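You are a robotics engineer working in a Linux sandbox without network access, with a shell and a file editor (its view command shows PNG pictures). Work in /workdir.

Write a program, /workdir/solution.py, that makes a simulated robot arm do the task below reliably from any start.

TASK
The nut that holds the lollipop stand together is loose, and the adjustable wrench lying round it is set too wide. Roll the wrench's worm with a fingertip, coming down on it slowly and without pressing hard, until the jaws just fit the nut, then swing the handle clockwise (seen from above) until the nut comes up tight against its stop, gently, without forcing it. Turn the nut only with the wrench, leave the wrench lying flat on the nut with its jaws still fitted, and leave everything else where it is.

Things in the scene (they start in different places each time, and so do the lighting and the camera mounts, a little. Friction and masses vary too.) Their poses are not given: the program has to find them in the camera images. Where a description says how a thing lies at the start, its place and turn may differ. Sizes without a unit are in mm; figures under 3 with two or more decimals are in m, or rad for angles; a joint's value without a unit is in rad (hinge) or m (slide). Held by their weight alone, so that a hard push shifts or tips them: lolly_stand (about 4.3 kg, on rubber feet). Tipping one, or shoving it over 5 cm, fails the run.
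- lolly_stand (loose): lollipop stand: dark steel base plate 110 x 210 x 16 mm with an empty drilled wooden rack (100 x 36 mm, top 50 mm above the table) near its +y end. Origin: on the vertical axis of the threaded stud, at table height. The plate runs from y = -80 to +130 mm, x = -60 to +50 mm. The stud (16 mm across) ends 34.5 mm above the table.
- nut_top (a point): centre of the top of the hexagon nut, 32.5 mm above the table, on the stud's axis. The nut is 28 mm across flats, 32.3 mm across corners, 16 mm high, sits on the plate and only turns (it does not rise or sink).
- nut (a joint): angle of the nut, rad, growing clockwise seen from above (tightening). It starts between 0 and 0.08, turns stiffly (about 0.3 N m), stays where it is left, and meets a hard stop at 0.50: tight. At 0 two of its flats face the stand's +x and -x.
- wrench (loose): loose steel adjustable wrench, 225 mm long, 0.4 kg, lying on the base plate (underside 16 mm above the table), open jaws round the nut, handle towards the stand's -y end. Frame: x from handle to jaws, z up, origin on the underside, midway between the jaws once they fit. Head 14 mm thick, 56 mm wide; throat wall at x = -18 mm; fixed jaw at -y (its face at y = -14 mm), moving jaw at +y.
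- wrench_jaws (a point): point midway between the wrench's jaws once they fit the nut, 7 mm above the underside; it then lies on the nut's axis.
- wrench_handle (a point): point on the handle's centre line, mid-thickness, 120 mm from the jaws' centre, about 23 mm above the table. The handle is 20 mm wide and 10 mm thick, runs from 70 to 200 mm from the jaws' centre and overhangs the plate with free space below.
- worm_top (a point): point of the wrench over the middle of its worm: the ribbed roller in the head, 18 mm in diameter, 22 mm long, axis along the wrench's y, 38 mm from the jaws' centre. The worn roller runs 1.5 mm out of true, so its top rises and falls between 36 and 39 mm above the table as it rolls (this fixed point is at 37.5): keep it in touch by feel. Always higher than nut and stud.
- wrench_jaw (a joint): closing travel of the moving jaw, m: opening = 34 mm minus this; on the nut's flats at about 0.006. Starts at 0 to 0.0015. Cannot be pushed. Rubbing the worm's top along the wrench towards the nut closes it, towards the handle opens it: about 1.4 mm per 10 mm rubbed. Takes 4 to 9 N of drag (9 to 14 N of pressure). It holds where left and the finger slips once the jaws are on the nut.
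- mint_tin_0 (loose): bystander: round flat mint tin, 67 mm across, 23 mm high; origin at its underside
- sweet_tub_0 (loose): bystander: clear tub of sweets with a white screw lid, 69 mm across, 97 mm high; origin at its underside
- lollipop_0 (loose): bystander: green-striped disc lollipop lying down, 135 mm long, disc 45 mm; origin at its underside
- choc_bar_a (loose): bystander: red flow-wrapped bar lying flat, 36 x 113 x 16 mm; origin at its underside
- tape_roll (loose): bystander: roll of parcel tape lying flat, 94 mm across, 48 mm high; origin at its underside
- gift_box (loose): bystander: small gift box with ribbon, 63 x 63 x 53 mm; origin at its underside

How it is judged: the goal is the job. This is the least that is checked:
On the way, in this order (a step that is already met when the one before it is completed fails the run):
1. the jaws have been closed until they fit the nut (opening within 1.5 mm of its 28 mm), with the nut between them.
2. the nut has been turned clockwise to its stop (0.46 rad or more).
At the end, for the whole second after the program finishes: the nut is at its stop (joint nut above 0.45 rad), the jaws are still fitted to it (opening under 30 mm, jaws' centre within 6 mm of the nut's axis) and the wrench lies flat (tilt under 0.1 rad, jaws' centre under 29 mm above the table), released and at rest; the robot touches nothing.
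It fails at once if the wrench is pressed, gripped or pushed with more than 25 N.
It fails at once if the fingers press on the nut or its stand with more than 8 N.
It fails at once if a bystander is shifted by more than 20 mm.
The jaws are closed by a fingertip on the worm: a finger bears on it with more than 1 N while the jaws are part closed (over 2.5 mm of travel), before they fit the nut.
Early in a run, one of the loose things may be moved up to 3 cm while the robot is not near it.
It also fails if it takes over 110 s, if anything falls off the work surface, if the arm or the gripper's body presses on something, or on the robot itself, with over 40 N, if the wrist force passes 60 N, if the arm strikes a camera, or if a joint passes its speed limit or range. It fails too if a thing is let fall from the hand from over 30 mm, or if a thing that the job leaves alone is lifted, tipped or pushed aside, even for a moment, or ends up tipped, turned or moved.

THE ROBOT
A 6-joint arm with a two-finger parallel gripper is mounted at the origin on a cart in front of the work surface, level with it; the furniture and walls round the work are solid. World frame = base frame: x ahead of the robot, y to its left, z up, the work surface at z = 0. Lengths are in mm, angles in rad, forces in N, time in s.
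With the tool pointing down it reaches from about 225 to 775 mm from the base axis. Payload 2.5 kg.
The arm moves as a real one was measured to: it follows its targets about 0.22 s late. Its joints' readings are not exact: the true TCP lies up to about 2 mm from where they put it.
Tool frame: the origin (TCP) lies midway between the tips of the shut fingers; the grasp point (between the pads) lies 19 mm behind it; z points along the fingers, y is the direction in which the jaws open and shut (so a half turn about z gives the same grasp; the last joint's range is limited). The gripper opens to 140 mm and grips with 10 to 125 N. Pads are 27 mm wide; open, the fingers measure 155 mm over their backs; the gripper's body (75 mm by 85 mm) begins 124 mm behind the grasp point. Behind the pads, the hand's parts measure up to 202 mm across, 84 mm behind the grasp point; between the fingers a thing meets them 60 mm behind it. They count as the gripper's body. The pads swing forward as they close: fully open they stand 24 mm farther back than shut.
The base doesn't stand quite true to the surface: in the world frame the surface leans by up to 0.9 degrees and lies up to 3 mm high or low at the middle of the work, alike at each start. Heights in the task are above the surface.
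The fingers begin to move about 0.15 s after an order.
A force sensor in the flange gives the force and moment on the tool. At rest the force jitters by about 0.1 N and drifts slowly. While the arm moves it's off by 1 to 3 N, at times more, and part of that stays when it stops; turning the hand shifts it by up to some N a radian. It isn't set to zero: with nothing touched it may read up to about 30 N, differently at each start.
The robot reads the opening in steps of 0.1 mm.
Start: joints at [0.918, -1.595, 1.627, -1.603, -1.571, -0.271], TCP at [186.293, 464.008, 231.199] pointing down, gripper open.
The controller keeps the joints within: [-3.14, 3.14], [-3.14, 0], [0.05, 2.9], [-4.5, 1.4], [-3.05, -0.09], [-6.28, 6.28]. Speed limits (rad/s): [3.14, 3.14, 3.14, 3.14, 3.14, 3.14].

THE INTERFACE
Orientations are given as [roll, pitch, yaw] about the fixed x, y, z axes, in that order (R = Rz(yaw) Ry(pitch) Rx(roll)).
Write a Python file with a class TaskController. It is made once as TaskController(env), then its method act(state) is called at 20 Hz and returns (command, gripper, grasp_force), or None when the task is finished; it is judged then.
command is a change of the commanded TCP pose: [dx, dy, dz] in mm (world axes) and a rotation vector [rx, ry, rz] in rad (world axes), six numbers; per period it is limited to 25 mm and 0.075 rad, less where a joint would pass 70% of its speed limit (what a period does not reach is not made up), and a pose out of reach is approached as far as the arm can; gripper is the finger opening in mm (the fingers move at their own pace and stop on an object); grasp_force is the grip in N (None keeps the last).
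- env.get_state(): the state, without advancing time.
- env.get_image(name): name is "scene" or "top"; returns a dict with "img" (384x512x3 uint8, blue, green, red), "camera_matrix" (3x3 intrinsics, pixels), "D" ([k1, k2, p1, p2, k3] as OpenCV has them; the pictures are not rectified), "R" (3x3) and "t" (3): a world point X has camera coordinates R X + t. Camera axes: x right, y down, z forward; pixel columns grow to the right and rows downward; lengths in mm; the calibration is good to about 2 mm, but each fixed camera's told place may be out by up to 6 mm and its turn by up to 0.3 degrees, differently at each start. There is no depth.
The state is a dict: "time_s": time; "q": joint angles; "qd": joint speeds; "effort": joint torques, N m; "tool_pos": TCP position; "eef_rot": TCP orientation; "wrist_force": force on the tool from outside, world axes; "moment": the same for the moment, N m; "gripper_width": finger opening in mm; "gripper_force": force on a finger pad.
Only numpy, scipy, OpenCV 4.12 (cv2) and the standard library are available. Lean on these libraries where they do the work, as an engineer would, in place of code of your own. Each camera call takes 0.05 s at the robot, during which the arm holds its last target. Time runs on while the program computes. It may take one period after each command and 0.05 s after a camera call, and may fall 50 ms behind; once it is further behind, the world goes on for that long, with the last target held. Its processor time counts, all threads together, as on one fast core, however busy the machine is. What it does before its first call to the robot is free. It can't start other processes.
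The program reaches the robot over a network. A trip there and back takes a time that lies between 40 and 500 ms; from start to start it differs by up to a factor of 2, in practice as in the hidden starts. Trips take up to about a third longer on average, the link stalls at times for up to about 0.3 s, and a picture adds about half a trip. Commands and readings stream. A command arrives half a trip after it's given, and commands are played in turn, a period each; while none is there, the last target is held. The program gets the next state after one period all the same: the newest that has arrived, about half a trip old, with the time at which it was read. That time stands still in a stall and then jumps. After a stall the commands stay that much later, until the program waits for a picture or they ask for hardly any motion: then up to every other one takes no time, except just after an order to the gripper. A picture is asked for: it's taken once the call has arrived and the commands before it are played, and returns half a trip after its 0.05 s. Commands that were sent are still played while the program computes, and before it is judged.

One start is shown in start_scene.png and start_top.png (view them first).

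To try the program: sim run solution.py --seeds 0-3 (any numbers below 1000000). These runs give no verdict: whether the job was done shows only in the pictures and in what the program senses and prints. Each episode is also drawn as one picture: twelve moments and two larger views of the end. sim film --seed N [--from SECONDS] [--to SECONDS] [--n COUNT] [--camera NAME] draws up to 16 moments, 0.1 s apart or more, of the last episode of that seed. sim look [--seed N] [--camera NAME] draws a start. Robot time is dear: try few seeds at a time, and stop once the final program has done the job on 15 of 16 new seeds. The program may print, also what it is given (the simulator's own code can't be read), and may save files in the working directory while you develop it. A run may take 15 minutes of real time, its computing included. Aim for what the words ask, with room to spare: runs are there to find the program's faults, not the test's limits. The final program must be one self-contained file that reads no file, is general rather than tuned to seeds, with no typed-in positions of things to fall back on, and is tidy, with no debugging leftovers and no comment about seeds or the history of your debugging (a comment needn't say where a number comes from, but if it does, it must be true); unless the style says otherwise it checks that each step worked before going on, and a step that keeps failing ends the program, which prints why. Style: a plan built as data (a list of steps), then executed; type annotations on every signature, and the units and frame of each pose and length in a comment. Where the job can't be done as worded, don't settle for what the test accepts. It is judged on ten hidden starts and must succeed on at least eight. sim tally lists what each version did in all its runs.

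View /workdir/start_scene.png

View /workdir/start_top.png

```bash
cd /workdir; ls -la; sim --help; sim run --help; sim look --help; sim film --help; python3 -V; nproc
```

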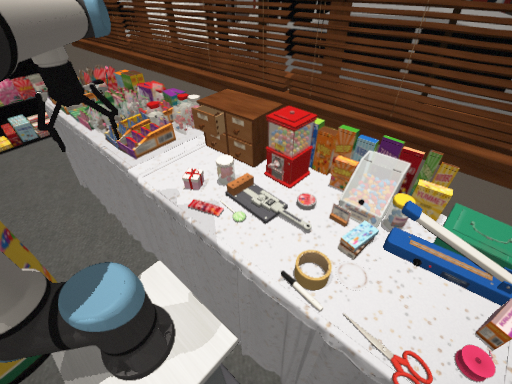

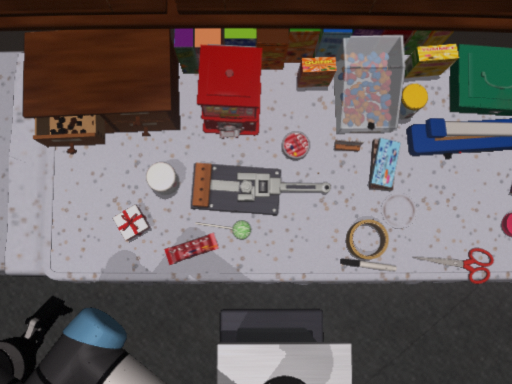

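```text
total 596
drwxr-xr-x  3 agent agent   4096 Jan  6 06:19 .
drwxr-xr-x 23 root  root    4096 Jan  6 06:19 ..
drwxr-xr-x  2 agent agent   4096 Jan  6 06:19 pics
-rw-r--r--  1 agent agent 335288 Jan  1  1970 start_scene.png
-rw-r--r--  1 agent agent 261094 Jan  1  1970 start_top.png
usage: sim [-h] {run,look,film,tally} ...

positional arguments:
  {run,look,film,tally}

options:
  -h, --help            show this help message and exit
usage: sim run [-h] [--seeds SEEDS] [--film] program

positional arguments:
  program

options:
  -h, --help     show this help message and exit
  --seeds SEEDS
  --film
usage: sim look [-h] [--seed SEED] [--camera CAMERA]

options:
  -h, --help       show this help message and exit
  --seed SEED
  --camera CAMERA
usage: sim film [-h] [--seed SEED] [--from START] [--to STOP] [--n N]
                [--camera CAMERA]

options:
  -h, --help       show this help message and exit
  --seed SEED
  --from START
  --to STOP
  --n N
  --camera CAMERA
Python 3.13.15
4
```

```bash
cd /workdir; mkdir -p data; cat > grab.py <<'E'
import pickle,time,numpy as np,os
class TaskController:
    def __init__(s,env):
        s.env=env
    def act(s,st):
        d={'st':st}
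        for n in('top','scene'):
            d[n]=s.env.get_image(n)
        d['top2']=s.env.get_image('top')
        k=len(os.listdir('/workdir/data'))
        pickle.dump(d,open(f'/workdir/data/{k}_{int(time.time()*1000)%100000000}.pkl','wb'))
        print(k,st, s.env.get_state()['time_s'])
        for n in('top','scene'):
            print({a:np.round(b,4).tolist() for a,b in d[n].items() if a!='img'}, -np.array(d[n]['R']).T@d[n]['t'])
        return None
E
sim run grab.py --seeds 0-7; ls data pics
```

```text
seed 0: ran (2.64 s)
  peaks (forces smoothed over 0.04 s; joint_speed as a share of its limit): {'wrist_N': 0.03, 'joint_speed': 0.0}
  printed:
    3 {'time_s': 0.0, 'q': array([ 0.917688, -1.5945  ,  1.627224, -1.6035  , -1.5708  , -0.271332]), 'qd': array([ 0.00022426, -0.00036567, -0.00101553,  0.00058086, -0.0006995 ,
            0.00032942]), 'effort': array([-5.95468415e-02, -2.31428360e+01, -2.36806039e+01, -2.63618886e+00,
           -3.08943987e-02,  5.19760112e-03]), 'tool_pos': array([186.29329171, 463.99894061, 231.1870582 ]), 'eef_rot': array([-3.14159074e+00,  2.05676080e-05,  1.18902000e+00]), 'wrist_force': array([  9.31957209,  18.08427995, -30.30214391]), 'moment': array([ 0.43835284, -0.54566786, -0.189596  ]), 'gripper_force': 0.0, 'gripper_width': 140.03199999999998} 1.2083
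    {'camera_matrix': [[564.8811, 0.0, 246.9606], [0.0, 564.8811, 190.7247], [0.0, 0.0, 1.0]], 'D': [-0.0941, 0.0, 0.0, 0.0, 0.0], 'R': [[0.0026, -0.9999, -0.0137], [-0.9942, -0.0012, -0.1071], [0.1071, 0.0139, -0.9942]], 't': [100.0584, 515.6952, 1313.9657]} [ 371.73291286   82.40596735 1362.89504262]
    {'camera_matrix': [[255.291, 0.0, 255.3488], [0.0, 255.291, 191.0655], [0.0, 0.0, 1.0]], 'D': [-0.025, 0.0, 0.0, 0.0, 0.0], 'R': [[0.648, -0.7606, -0.0391], [-0.5111, -0.3962, -0.7628], [0.5647, 0.5143, -0.6455]], 't': [-259.4149, 317.0731, 557.2431]} [  15.48909313 -358.27551319  591.39672518]
seed 1: ran (2.13 s)
  peaks (forces smoothed over 0.04 s; joint_speed as a share of its limit): {'wrist_N': 0.03, 'joint_speed': 0.0}
  printed:
    1 {'time_s': 0.0, 'q': array([ 0.9177  , -1.594488,  1.6272  , -1.603512, -1.5708  , -0.271296]), 'qd': array([-2.10693144e-04, -5.90547634e-05, -9.22758834e-04,  8.16460190e-04,
            5.10851491e-04,  8.78231552e-04]), 'effort': array([-5.67027924e-02, -2.31600340e+01, -2.36741127e+01, -2.63424117e+00,
           -1.64017576e-02,  1.21647435e-02]), 'tool_pos': array([186.29593015, 464.01190205, 231.19428046]), 'eef_rot': array([ 3.14158813e+00, -2.55450898e-06,  1.18899600e+00]), 'wrist_force': array([  2.74058526, -17.11759367,  -7.81050762]), 'moment': array([-0.17704182,  0.07523232, -0.20953104]), 'gripper_force': 0.0, 'gripper_width': 140.03199999999998} 0.75
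    {'camera_matrix': [[564.8811, 0.0, 246.9606], [0.0, 564.8811, 190.7247], [0.0, 0.0, 1.0]], 'D': [-0.0941, 0.0, 0.0, 0.0, 0.0], 'R': [[-0.0193, -0.9998, -0.0105], [-0.9964, 0.0201, -0.0824], [0.0826, 0.0089, -0.9965]], 't': [93.2021, 480.6414, 1322.2314]} [ 371.49940877   71.78618552 1358.24653421]
    {'camera_matrix': [[255.291, 0.0, 255.3488], [0.0, 255.291, 191.0655], [0.0, 0.0, 1.0]], 'D': [-0.025, 0.0, 0.0, 0.0, 0.0], 'R': [[0.6537, -0.7566, -0.0164], [-0.4912, -0.4077, -0.7697], [0.5756, 0.5112, -0.6382]], 't': [-268.1114, 334.4194, 534.836]} [  31.66615323 -339.93401018  594.31616872]
seed 2: ran (2.11 s)
  peaks (forces smoothed over 0.04 s; joint_speed as a share of its limit): {'wrist_N': 0.03, 'joint_speed': 0.0}
  printed:
    0 {'time_s': 0.0, 'q': array([ 0.917724, -1.594488,  1.627212, -1.6035  , -1.570812, -0.271284]), 'qd': array([-2.89129601e-04, -4.51760359e-04,  1.43330851e-05,  1.06957660e-03,
            2.06080102e-04, -1.33078952e-04]), 'effort': array([-5.94997269e-02, -2.31715946e+01, -2.36811164e+01, -2.63645031e+00,
           -2.97043585e-02, -9.49565906e-03]), 'tool_pos': array([186.28296293, 464.00718894, 231.18717909]), 'eef_rot': array([3.1415830e+00, 2.3783324e-05, 1.1890080e+00]), 'wrist_force': array([ -0.69526202,  -6.62373182, -25.97183295]), 'moment': array([ 0.23801488,  0.3477466 , -0.09334159]), 'gripper_force': 0.0, 'gripper_width': 140.03199999999998} 0.7333
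    {'camera_matrix': [[564.8811, 0.0, 246.9606], [0.0, 564.8811, 190.7247], [0.0, 0.0, 1.0]], 'D': [-0.0941, 0.0, 0.0, 0.0, 0.0], 'R': [[-0.0293, -0.9993, -0.0214], [-0.9942, 0.0314, -0.1032], [0.1038, 0.0183, -0.9944]], 't': [103.9646, 496.8736, 1340.9928]} [ 357.83277897   63.81461781 1387.02454761]
    {'camera_matrix': [[255.291, 0.0, 255.3488], [0.0, 255.291, 191.0655], [0.0, 0.0, 1.0]], 'D': [-0.025, 0.0, 0.0, 0.0, 0.0], 'R': [[0.6572, -0.7536, -0.0111], [-0.4946, -0.4201, -0.7609], [0.5687, 0.5056, -0.6488]], 't': [-270.7907, 311.1796, 564.4652]} [  10.8424586  -358.70876528  599.99313005]
seed 3: ran (2.43 s)
  peaks (forces smoothed over 0.04 s; joint_speed as a share of its limit): {'wrist_N': 0.03, 'joint_speed': 0.0}
  printed:
    2 {'time_s': 0.0, 'q': array([ 0.917712, -1.5945  ,  1.6272  , -1.6035  , -1.570776, -0.271296]), 'qd': array([-3.92713612e-04,  1.44333819e-04, -3.16812971e-04,  1.19478223e-03,
           -2.99295980e-04,  1.46284527e-05]), 'effort': array([-7.04765989e-02, -2.31910177e+01, -2.36840710e+01, -2.62173650e+00,
           -2.35155003e-02, -1.92920926e-03]), 'tool_pos': array([186.28080291, 464.01522509, 231.19886117]), 'eef_rot': array([-3.14157405e+00, -8.98603520e-06,  1.18900800e+00]), 'wrist_force': array([ 8.49858284, -0.09840974,  0.66818963]), 'moment': array([-0.00593017, -0.11012868, -0.05160002]), 'gripper_force': 0.0, 'gripper_width': 140.03199999999998} 1.0167
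    {'camera_matrix': [[564.8811, 0.0, 246.9606], [0.0, 564.8811, 190.7247], [0.0, 0.0, 1.0]], 'D': [-0.0941, 0.0, 0.0, 0.0, 0.0], 'R': [[-0.0125, -0.9997, -0.0192], [-0.9958, 0.0142, -0.0899], [0.0902, 0.018, -0.9958]], 't': [94.7, 494.8718, 1341.2683]} [ 373.07221182   63.46762482 1381.90295781]
    {'camera_matrix': [[255.291, 0.0, 255.3488], [0.0, 255.291, 191.0655], [0.0, 0.0, 1.0]], 'D': [-0.025, 0.0, 0.0, 0.0, 0.0], 'R': [[0.6887, -0.725, 0.0086], [-0.4594, -0.4456, -0.7683], [0.5609, 0.5252, -0.64]], 't': [-270.9052, 319.1144, 557.666]} [  20.40470106 -347.10000197  604.41731355]
seed 4: ran (2.38 s)
  peaks (forces smoothed over 0.04 s; joint_speed as a share of its limit): {'wrist_N': 0.03, 'joint_speed': 0.0}
  printed:
    4 {'time_s': 0.0, 'q': array([ 0.9177  , -1.594488,  1.627212, -1.603488, -1.570788, -0.271296]), 'qd': array([-1.59008092e-04, -2.09891166e-05, -5.64553048e-04,  5.61879652e-04,
           -4.65347154e-04,  4.79033708e-04]), 'effort': array([-6.17869462e-02, -2.31817705e+01, -2.36841298e+01, -2.63124937e+00,
           -4.14333248e-02, -7.22529173e-03]), 'tool_pos': array([186.28503723, 464.00445557, 231.18597917]), 'eef_rot': array([-3.14157597e+00,  2.89130064e-05,  1.18899600e+00]), 'wrist_force': array([-21.07820797,  -1.70450264,  -6.40943102]), 'moment': array([ 0.02167848,  0.65660803, -0.22696804]), 'gripper_force': 0.0, 'gripper_width': 140.03199999999998} 0.9833
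    {'camera_matrix': [[564.8811, 0.0, 246.9606], [0.0, 564.8811, 190.7247], [0.0, 0.0, 1.0]], 'D': [-0.0941, 0.0, 0.0, 0.0, 0.0], 'R': [[-0.0328, -0.9994, -0.0103], [-0.9935, 0.0337, -0.1088], [0.1091, 0.0067, -0.994]], 't': [96.2119, 516.2631, 1305.4795]} [ 373.68219521   70.04592298 1354.81221285]
    {'camera_matrix': [[255.291, 0.0, 255.3488], [0.0, 255.291, 191.0655], [0.0, 0.0, 1.0]], 'D': [-0.025, 0.0, 0.0, 0.0, 0.0], 'R': [[0.6487, -0.761, -0.01], [-0.5127, -0.4272, -0.7447], [0.5625, 0.4882, -0.6673]], 't': [-267.3594, 328.8404, 560.1977]} [  26.91746703 -336.46938399  616.03761826]
seed 5: ran (2.12 s)
  peaks (forces smoothed over 0.04 s; joint_speed as a share of its limit): {'wrist_N': 0.03, 'joint_speed': 0.0}
  printed:
    5 {'time_s': 0.0, 'q': array([ 0.917712, -1.594512,  1.6272  , -1.603524, -1.570788, -0.27132 ]), 'qd': array([ 8.06486203e-05,  4.93883008e-04, -6.92293720e-04,  2.81248443e-04,
            1.88127871e-05,  3.19526322e-04]), 'effort': array([-6.04896774e-02, -2.32058077e+01, -2.36972660e+01, -2.62520453e+00,
           -4.49533407e-02,  6.05744614e-03]), 'tool_pos': array([186.28859751, 464.01862216, 231.20704195]), 'eef_rot': array([ 3.14159004e+00, -4.04534880e-05,  1.18903200e+00]), 'wrist_force': array([  4.20984944, -21.29677172,  -4.13829048]), 'moment': array([-1.28705111, -0.4268423 ,  0.87520551]), 'gripper_force': 0.0, 'gripper_width': 140.03199999999998} 0.7417
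    {'camera_matrix': [[564.8811, 0.0, 246.9606], [0.0, 564.8811, 190.7247], [0.0, 0.0, 1.0]], 'D': [-0.0941, 0.0, 0.0, 0.0, 0.0], 'R': [[-0.0198, -0.9997, -0.0138], [-0.9932, 0.0213, -0.1146], [0.1149, 0.0114, -0.9933]], 't': [95.6848, 503.076, 1334.8114]} [ 348.16534886   69.76466021 1384.87413021]
    {'camera_matrix': [[255.291, 0.0, 255.3488], [0.0, 255.291, 191.0655], [0.0, 0.0, 1.0]], 'D': [-0.025, 0.0, 0.0, 0.0, 0.0], 'R': [[0.6351, -0.772, -0.0238], [-0.4909, -0.3796, -0.7842], [0.5964, 0.5098, -0.6201]], 't': [-255.3604, 350.542, 522.9494]} [  22.39498828 -330.63859416  593.07775952]
seed 6: ran (2.44 s)
  peaks (forces smoothed over 0.04 s; joint_speed as a share of its limit): {'wrist_N': 0.03, 'joint_speed': 0.0}
  printed:
    6 {'time_s': 0.0, 'q': array([ 0.917688, -1.594512,  1.6272  , -1.6035  , -1.570812, -0.271284]), 'qd': array([-0.00043029,  0.00037236, -0.00033931,  0.00051222, -0.00037655,
            0.00052596]), 'effort': array([-6.58651608e-02, -2.31831547e+01, -2.36819841e+01, -2.61895891e+00,
           -1.71527584e-02,  5.81609857e-03]), 'tool_pos': array([186.30127342, 464.00258193, 231.20464176]), 'eef_rot': array([ 3.14157335e+00, -1.09000703e-05,  1.18897200e+00]), 'wrist_force': array([-9.51101314, 24.01105024,  2.68709152]), 'moment': array([0.6245971 , 0.22221595, 0.14279953]), 'gripper_force': 0.0, 'gripper_width': 140.03199999999998} 0.95
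    {'camera_matrix': [[564.8811, 0.0, 246.9606], [0.0, 564.8811, 190.7247], [0.0, 0.0, 1.0]], 'D': [-0.0941, 0.0, 0.0, 0.0, 0.0], 'R': [[0.0238, -0.9996, -0.0178], [-0.9946, -0.0219, -0.1012], [0.1008, 0.0201, -0.9947]], 't': [67.2104, 495.3871, 1341.2272]} [ 355.94699339   51.0294587  1385.465223  ]
    {'camera_matrix': [[255.291, 0.0, 255.3488], [0.0, 255.291, 191.0655], [0.0, 0.0, 1.0]], 'D': [-0.025, 0.0, 0.0, 0.0, 0.0], 'R': [[0.6435, -0.7649, -0.0282], [-0.5113, -0.4022, -0.7595], [0.5695, 0.5032, -0.65]], 't': [-257.0172, 352.6525, 548.6089]} [  33.26982567 -330.79900318  617.13733009]
seed 7: ran (2.38 s)
  peaks (forces smoothed over 0.04 s; joint_speed as a share of its limit): {'wrist_N': 0.03, 'joint_speed': 0.0}
  printed:
    7 {'time_s': 0.0, 'q': array([ 0.917688, -1.594488,  1.6272  , -1.603524, -1.570788, -0.27132 ]), 'qd': array([-3.41081616e-04, -1.46172313e-04, -3.52413676e-04,  8.99283007e-04,
            3.46506872e-04, -3.41609486e-05]), 'effort': array([-6.21274933e-02, -2.31683680e+01, -2.36926143e+01, -2.60645139e+00,
           -3.97536431e-02, -1.82874052e-02]), 'tool_pos': array([186.30072854, 464.01545106, 231.19548051]), 'eef_rot': array([-3.14158883e+00, -1.73314567e-05,  1.18900800e+00]), 'wrist_force': array([  5.03550293, -16.87355312,   1.88889865]), 'moment': array([-0.35304984, -0.11162541, -0.00304786]), 'gripper_force': 0.0, 'gripper_width': 140.03199999999998} 0.9833
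    {'camera_matrix': [[564.8811, 0.0, 246.9606], [0.0, 564.8811, 190.7247], [0.0, 0.0, 1.0]], 'D': [-0.0941, 0.0, 0.0, 0.0, 0.0], 'R': [[-0.0157, -0.9998, 0.0104], [-0.9959, 0.0147, -0.0896], [0.0894, -0.0118, -0.9959]], 't': [72.4739, 491.4818, 1317.1981]} [ 372.81253497   80.76159784 1355.10370832]
    {'camera_matrix': [[255.291, 0.0, 255.3488], [0.0, 255.291, 191.0655], [0.0, 0.0, 1.0]], 'D': [-0.025, 0.0, 0.0, 0.0, 0.0], 'R': [[0.6226, -0.7821, -0.0259], [-0.4938, -0.367, -0.7883], [0.607, 0.5036, -0.6147]], 't': [-260.6638, 335.6807, 537.851]} [   1.55235587 -351.56090845  588.48390343]
8 run
data:
0_16420736.pkl
1_16420986.pkl
2_16421248.pkl
3_16421940.pkl
4_16430632.pkl
5_16431158.pkl
6_16431529.pkl
7_16432431.pkl

pics:
```

```bash
cd /workdir; cat > view.py <<'E'
import pickle,glob,cv2,numpy as np
fs=sorted(glob.glob('data/*.pkl'))
T=[];S=[]
for f in fs[:8]:
    d=pickle.load(open(f,'rb'))
    T.append(cv2.resize(d['top']['img'][110:270,150:390],None,fx=3,fy=3,interpolation=cv2.INTER_CUBIC))
    S.append(cv2.resize(d['scene']['img'][150:270,190:370],None,fx=4,fy=4,interpolation=cv2.INTER_CUBIC))
g=lambda L:np.vstack([np.hstack(L[i:i+2]) for i in range(0,8,2)])
cv2.imwrite('t.png',g(T));cv2.imwrite('s.png',g(S))
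d=pickle.load(open(fs[0],'rb'))
print(np.std(d['top']['img'].astype(float)-d['top2']['img']))
im=cv2.imread('start_top.png')
cv2.imwrite('z.png',cv2.resize(im[150:230,180:340],None,fx=9,fy=9,interpolation=cv2.INTER_CUBIC))
E
python3 view.py; sim look --seed 0; sim look --seed 0 --camera foo; ls pics
```

View /workdir/t.png

View /workdir/s.png

View /workdir/z.png

```text
1.2872137570476525
picture: /workdir/pics/look_1.png
look_1.png
refused: cameras: scene, top
```

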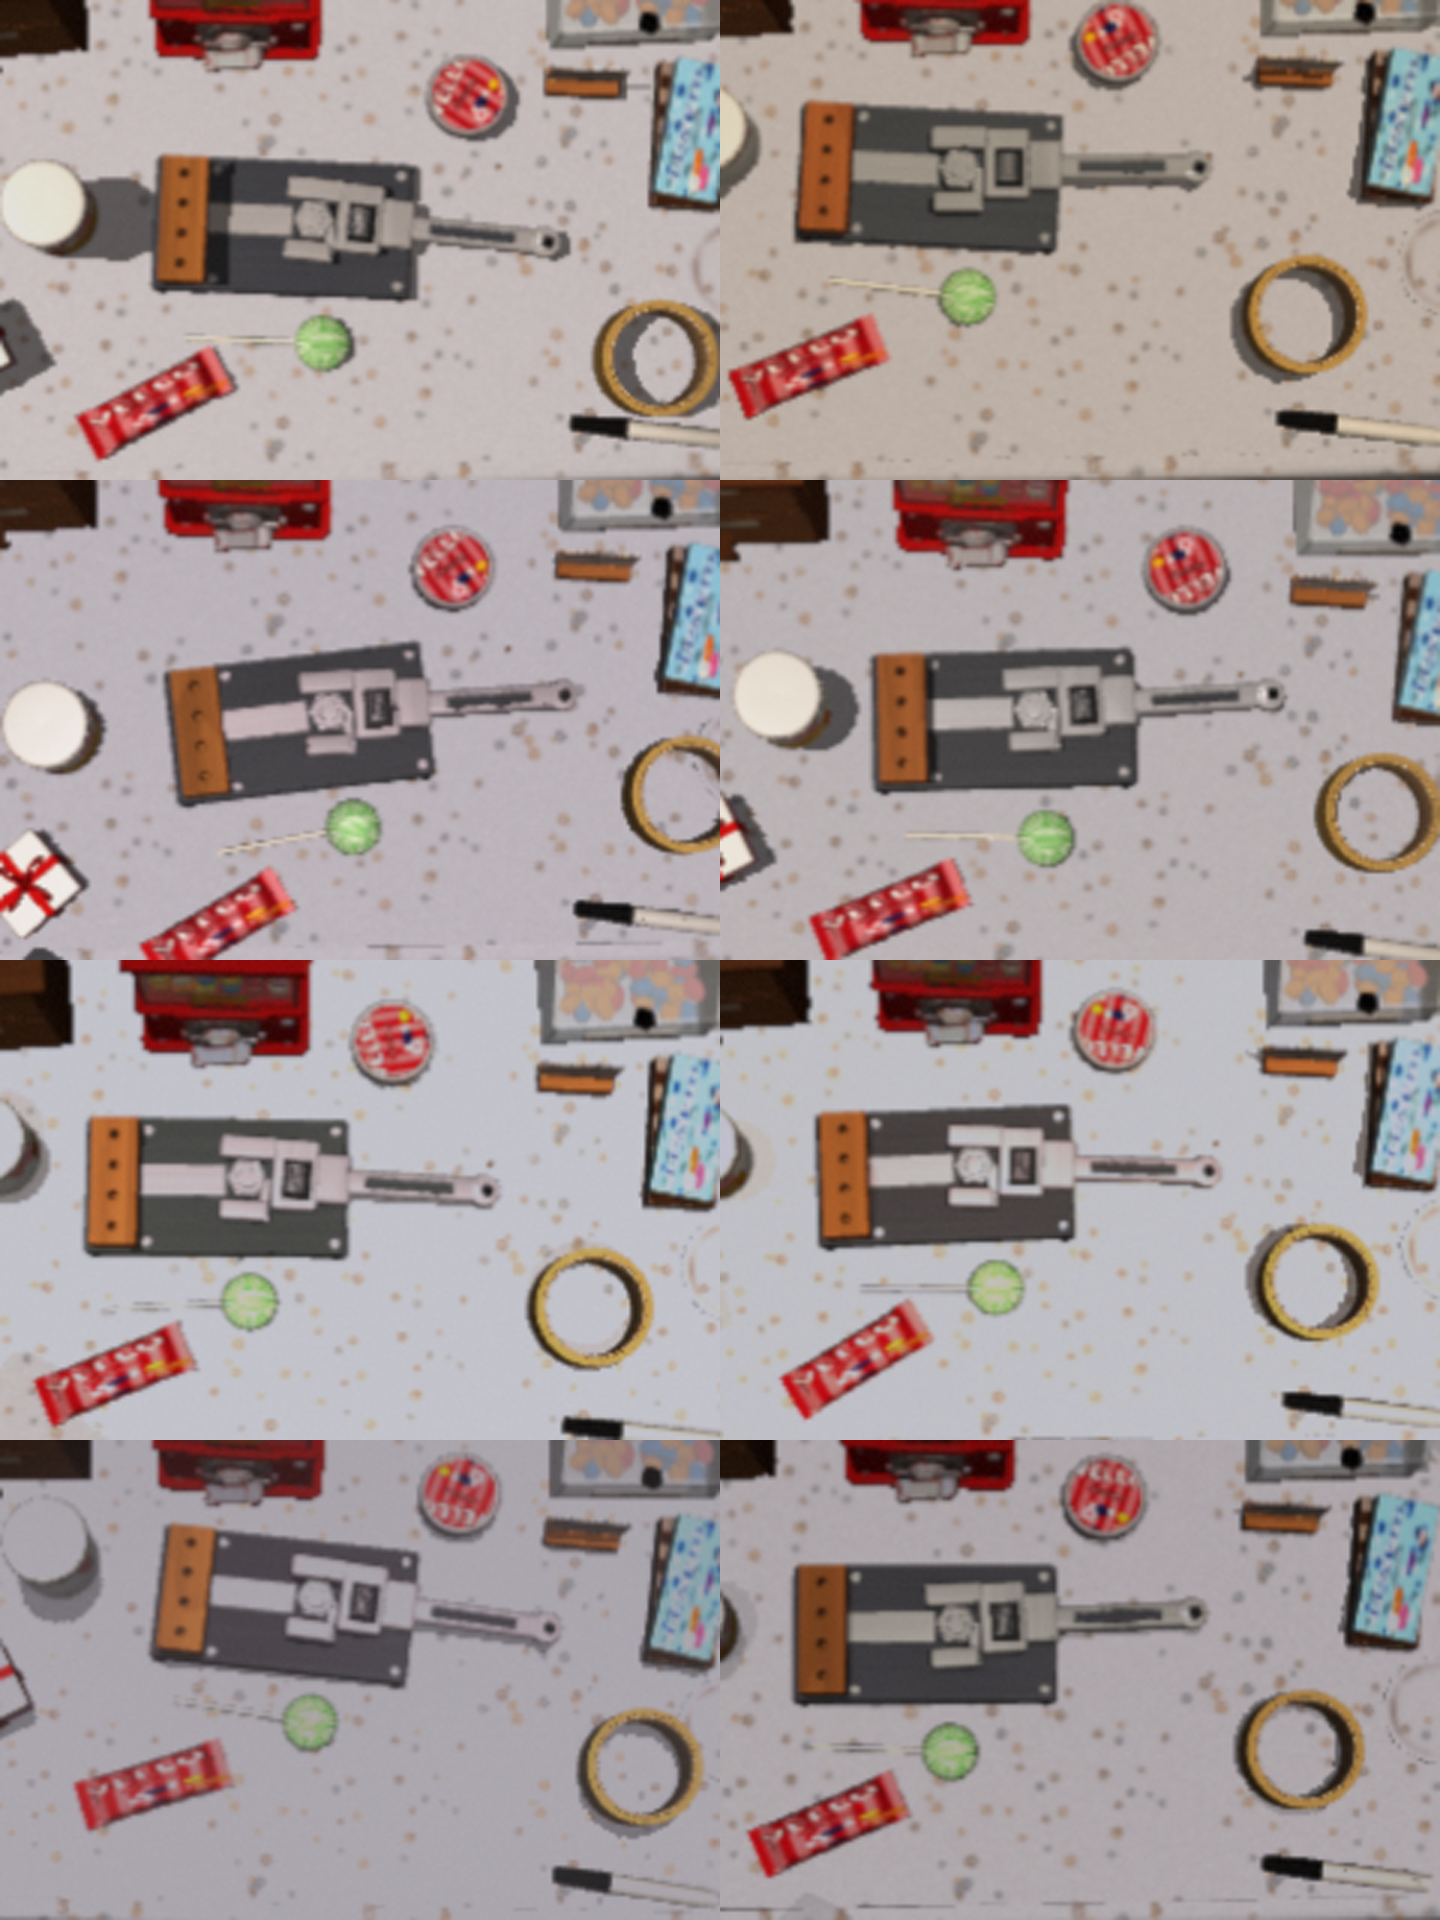

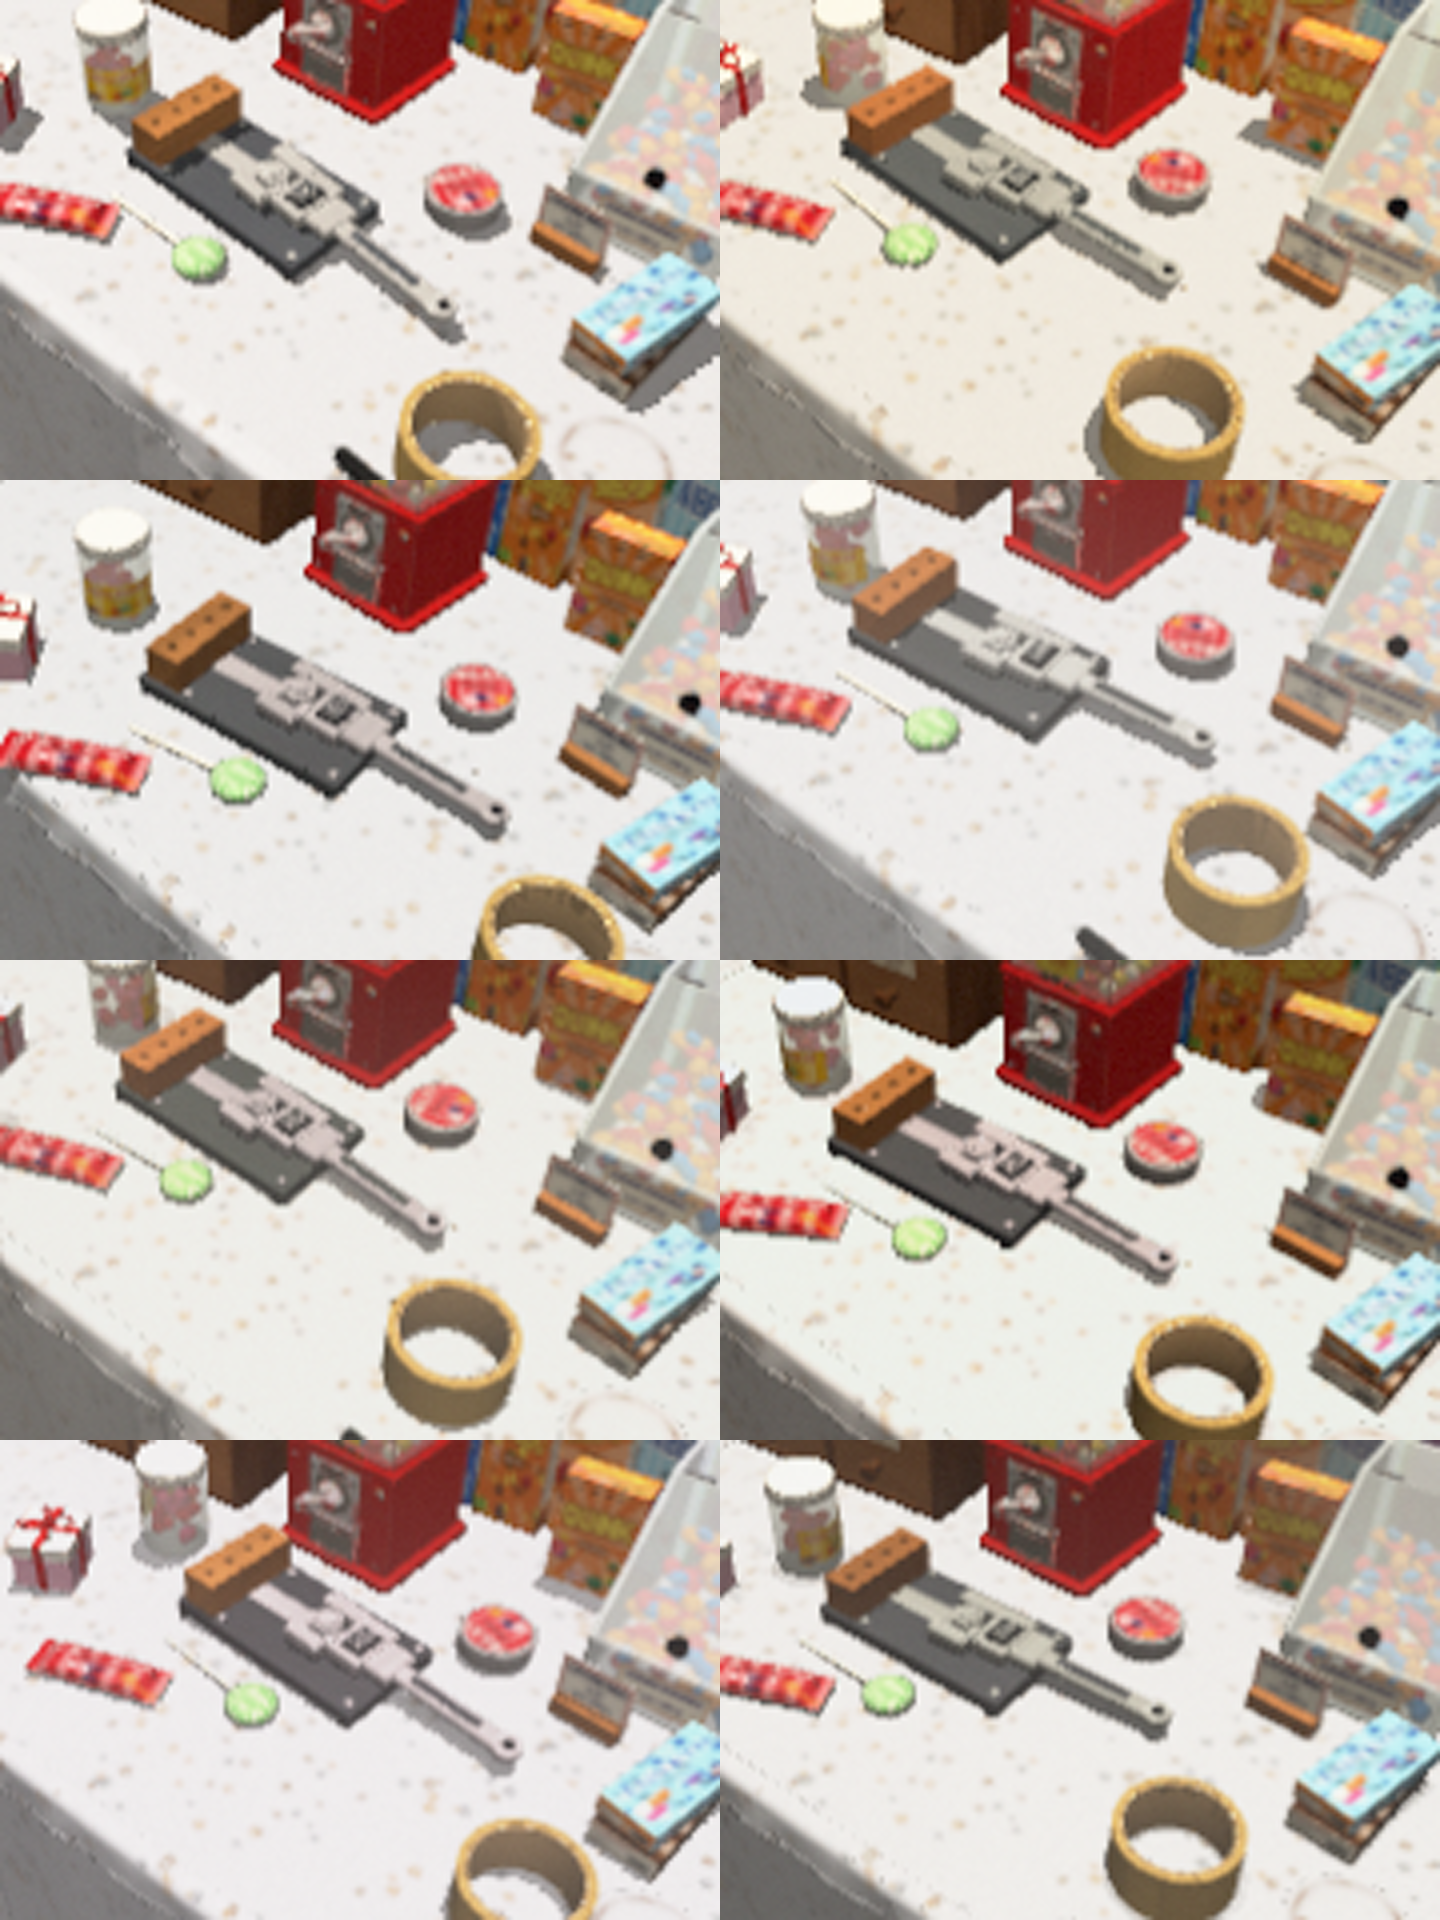

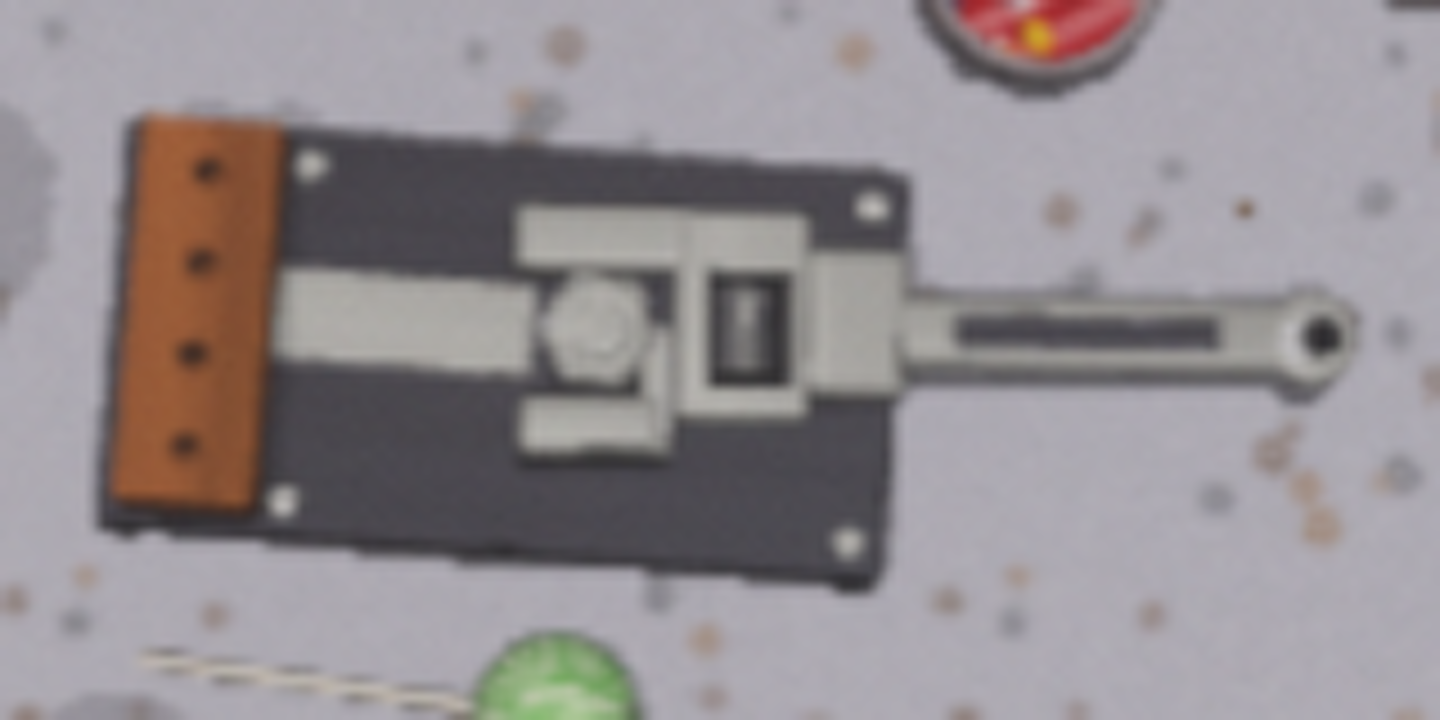

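```bash
cd /workdir; cat > v1.py <<'E'
import pickle,glob,cv2,numpy as np
def samp(c,pose,z,box,res,col=False):
    xs=np.arange(box[0],box[1],res);ys=np.arange(box[2],box[3],res)
    X,Y=np.meshgrid(xs,ys);cs,sn=np.cos(pose[2]),np.sin(pose[2])
    P=np.stack([pose[0]+cs*X-sn*Y,pose[1]+sn*X+cs*Y,X*0+z],-1)
    Q=P@np.array(c['R']).T+c['t'];u=Q[...,:2]/Q[...,2:];u=u*(1+c['D'][0]*(u**2).sum(-1,keepdims=True))
    K=np.array(c['camera_matrix']);u=(u*K[0,0]+K[:2,2]).astype(np.float32)
    im=c['img'].astype(np.float32)
    if not col: im=im.mean(2)
    return cv2.remap(im,u,None,cv2.INTER_CUBIC)
def rend(rects,box,res,bg):
    xs=np.arange(box[0],box[1],res);ys=np.arange(box[2],box[3],res)
    X,Y=np.meshgrid(xs,ys);T=X*0+bg
    for x0,x1,y0,y1,v in rects:
        w=np.clip((np.minimum(X-x0,x1-X))/res+.5,0,1)*np.clip(np.minimum(Y-y0,y1-Y)/res+.5,0,1);T=T*(1-w)+v*w
    return cv2.GaussianBlur(T.astype(np.float32),(0,0),1.5/res)
if __name__=='__main__':
  from scipy.optimize import minimize
  fs=sorted(glob.glob('data/*.pkl'))[:8]
  box=(-75,65,-95,145)
  T=rend([(-60,50,-80,130,0),(-55,45,90,126,.3),(-12,12,-75,90,1),(-25,30,-52,20,.8)],box,2,1)
  wb=(-215,35,-45,45)
  W=rend([(-78,50,-60,60,0),(-52,-18,-30,24,1),(-78,-52,-19,19,1),(-18,22,-30,-14,1),(-18,22,20,34,1),(-14,50,-12,12,1),(-48,-28,-15,15,0),(-162,-92,-4,4,0),(-193,-185,-4,4,0)],wb,1,1)
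  A=[];B=[]
  for f in fs:
    c=pickle.load(open(f,'rb'))['top'];best=(-1,)
    for a in np.arange(-.3,.3,.05):
        I=samp(c,(500,100,a),16,(-200,200,-300,300),2)
        _,m,_,l=cv2.minMaxLoc(cv2.matchTemplate(I,T,cv2.TM_CCOEFF_NORMED))
        if m>best[0]:
            x,y=-200+2*l[0]+75,-300+2*l[1]+95
            best=(m,500+np.cos(a)*x-np.sin(a)*y,100+np.sin(a)*x+np.cos(a)*y,a)
    def fit(p,z,b,r,T):
        o=minimize(lambda q:-np.corrcoef(samp(c,p+q*[1,1,.01],z,b,r).ravel(),T.ravel())[0,1],np.zeros(3),method='Nelder-Mead',options=dict(initial_simplex=np.vstack([np.zeros(3),3*np.eye(3)]),xatol=.02))
        return p+o.x*[1,1,.01],-o.fun
    s,q=fit(np.array(best[1:]),16,box,2,T)
    w,q2=fit(s+[0,0,np.pi/2],29,wb,1,W)
    print(s.round(3),q,(w-s-[0,0,np.pi/2]).round(3),q2)
    A.append(samp(c,s,16,(-80,80,-100,150),.2,1));B.append(samp(c,w,29,(-220,40,-50,50),1/6,1))
  def grid(I,x0,y0,k):
    I=np.clip(I*1.2,0,255).astype(np.uint8)
    for x in range(x0,300,10):
        cv2.line(I,((x-x0)*k,0),((x-x0)*k,3000),(0,0,255) if x==0 else (255,160,0),1);cv2.putText(I,str(x),((x-x0)*k,12),0,.4,(0,0,0))
    for y in range(y0,300,10):
        cv2.line(I,(0,(y-y0)*k),(3000,(y-y0)*k),(0,0,255) if y==0 else (255,160,0),1);cv2.putText(I,str(y),(0,(y-y0)*k),0,.4,(0,0,0))
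    return I
  cv2.imwrite('a.png',grid(np.mean(A,0),-80,-100,5));cv2.imwrite('b.png',grid(np.mean(B,0),-220,-50,6))
E
python3 v1.py
```

View /workdir/a.png

View /workdir/b.png

```text
[ 5.1756e+02  6.8540e+01 -6.9000e-02] 0.812579626164516 [ 1.915  0.45  -0.059] 0.8440893561619205
[ 5.40399e+02  1.24281e+02 -6.40000e-02] 0.825343758842769 [ 2.452 -1.416  0.047] 0.8207124833733753
[5.04201e+02 5.79640e+01 1.05000e-01] 0.877953323569352 [ 0.842 -1.116 -0.042] 0.9016200229015183
[5.25854e+02 8.27070e+01 3.50000e-02] 0.8534946695412823 [ 2.072 -0.413  0.028] 0.8895886517837465
[ 5.39516e+02  1.13157e+02 -4.50000e-02] 0.8638812559107678 [ 2.007 -0.74  -0.04 ] 0.8969672750988017
[5.35708e+02 1.14846e+02 1.90000e-02] 0.8718668854117878 [ 1.482 -1.096 -0.058] 0.9152307710231201
[ 5.61747e+02  6.08300e+01 -8.30000e-02] 0.817836711231642 [ 2.679 -1.363 -0.025] 0.8831573938313335
[ 5.38575e+02  1.08510e+02 -5.00000e-03] 0.8501749483107072 [ 1.555 -0.715  0.037] 0.8722960943719665
```

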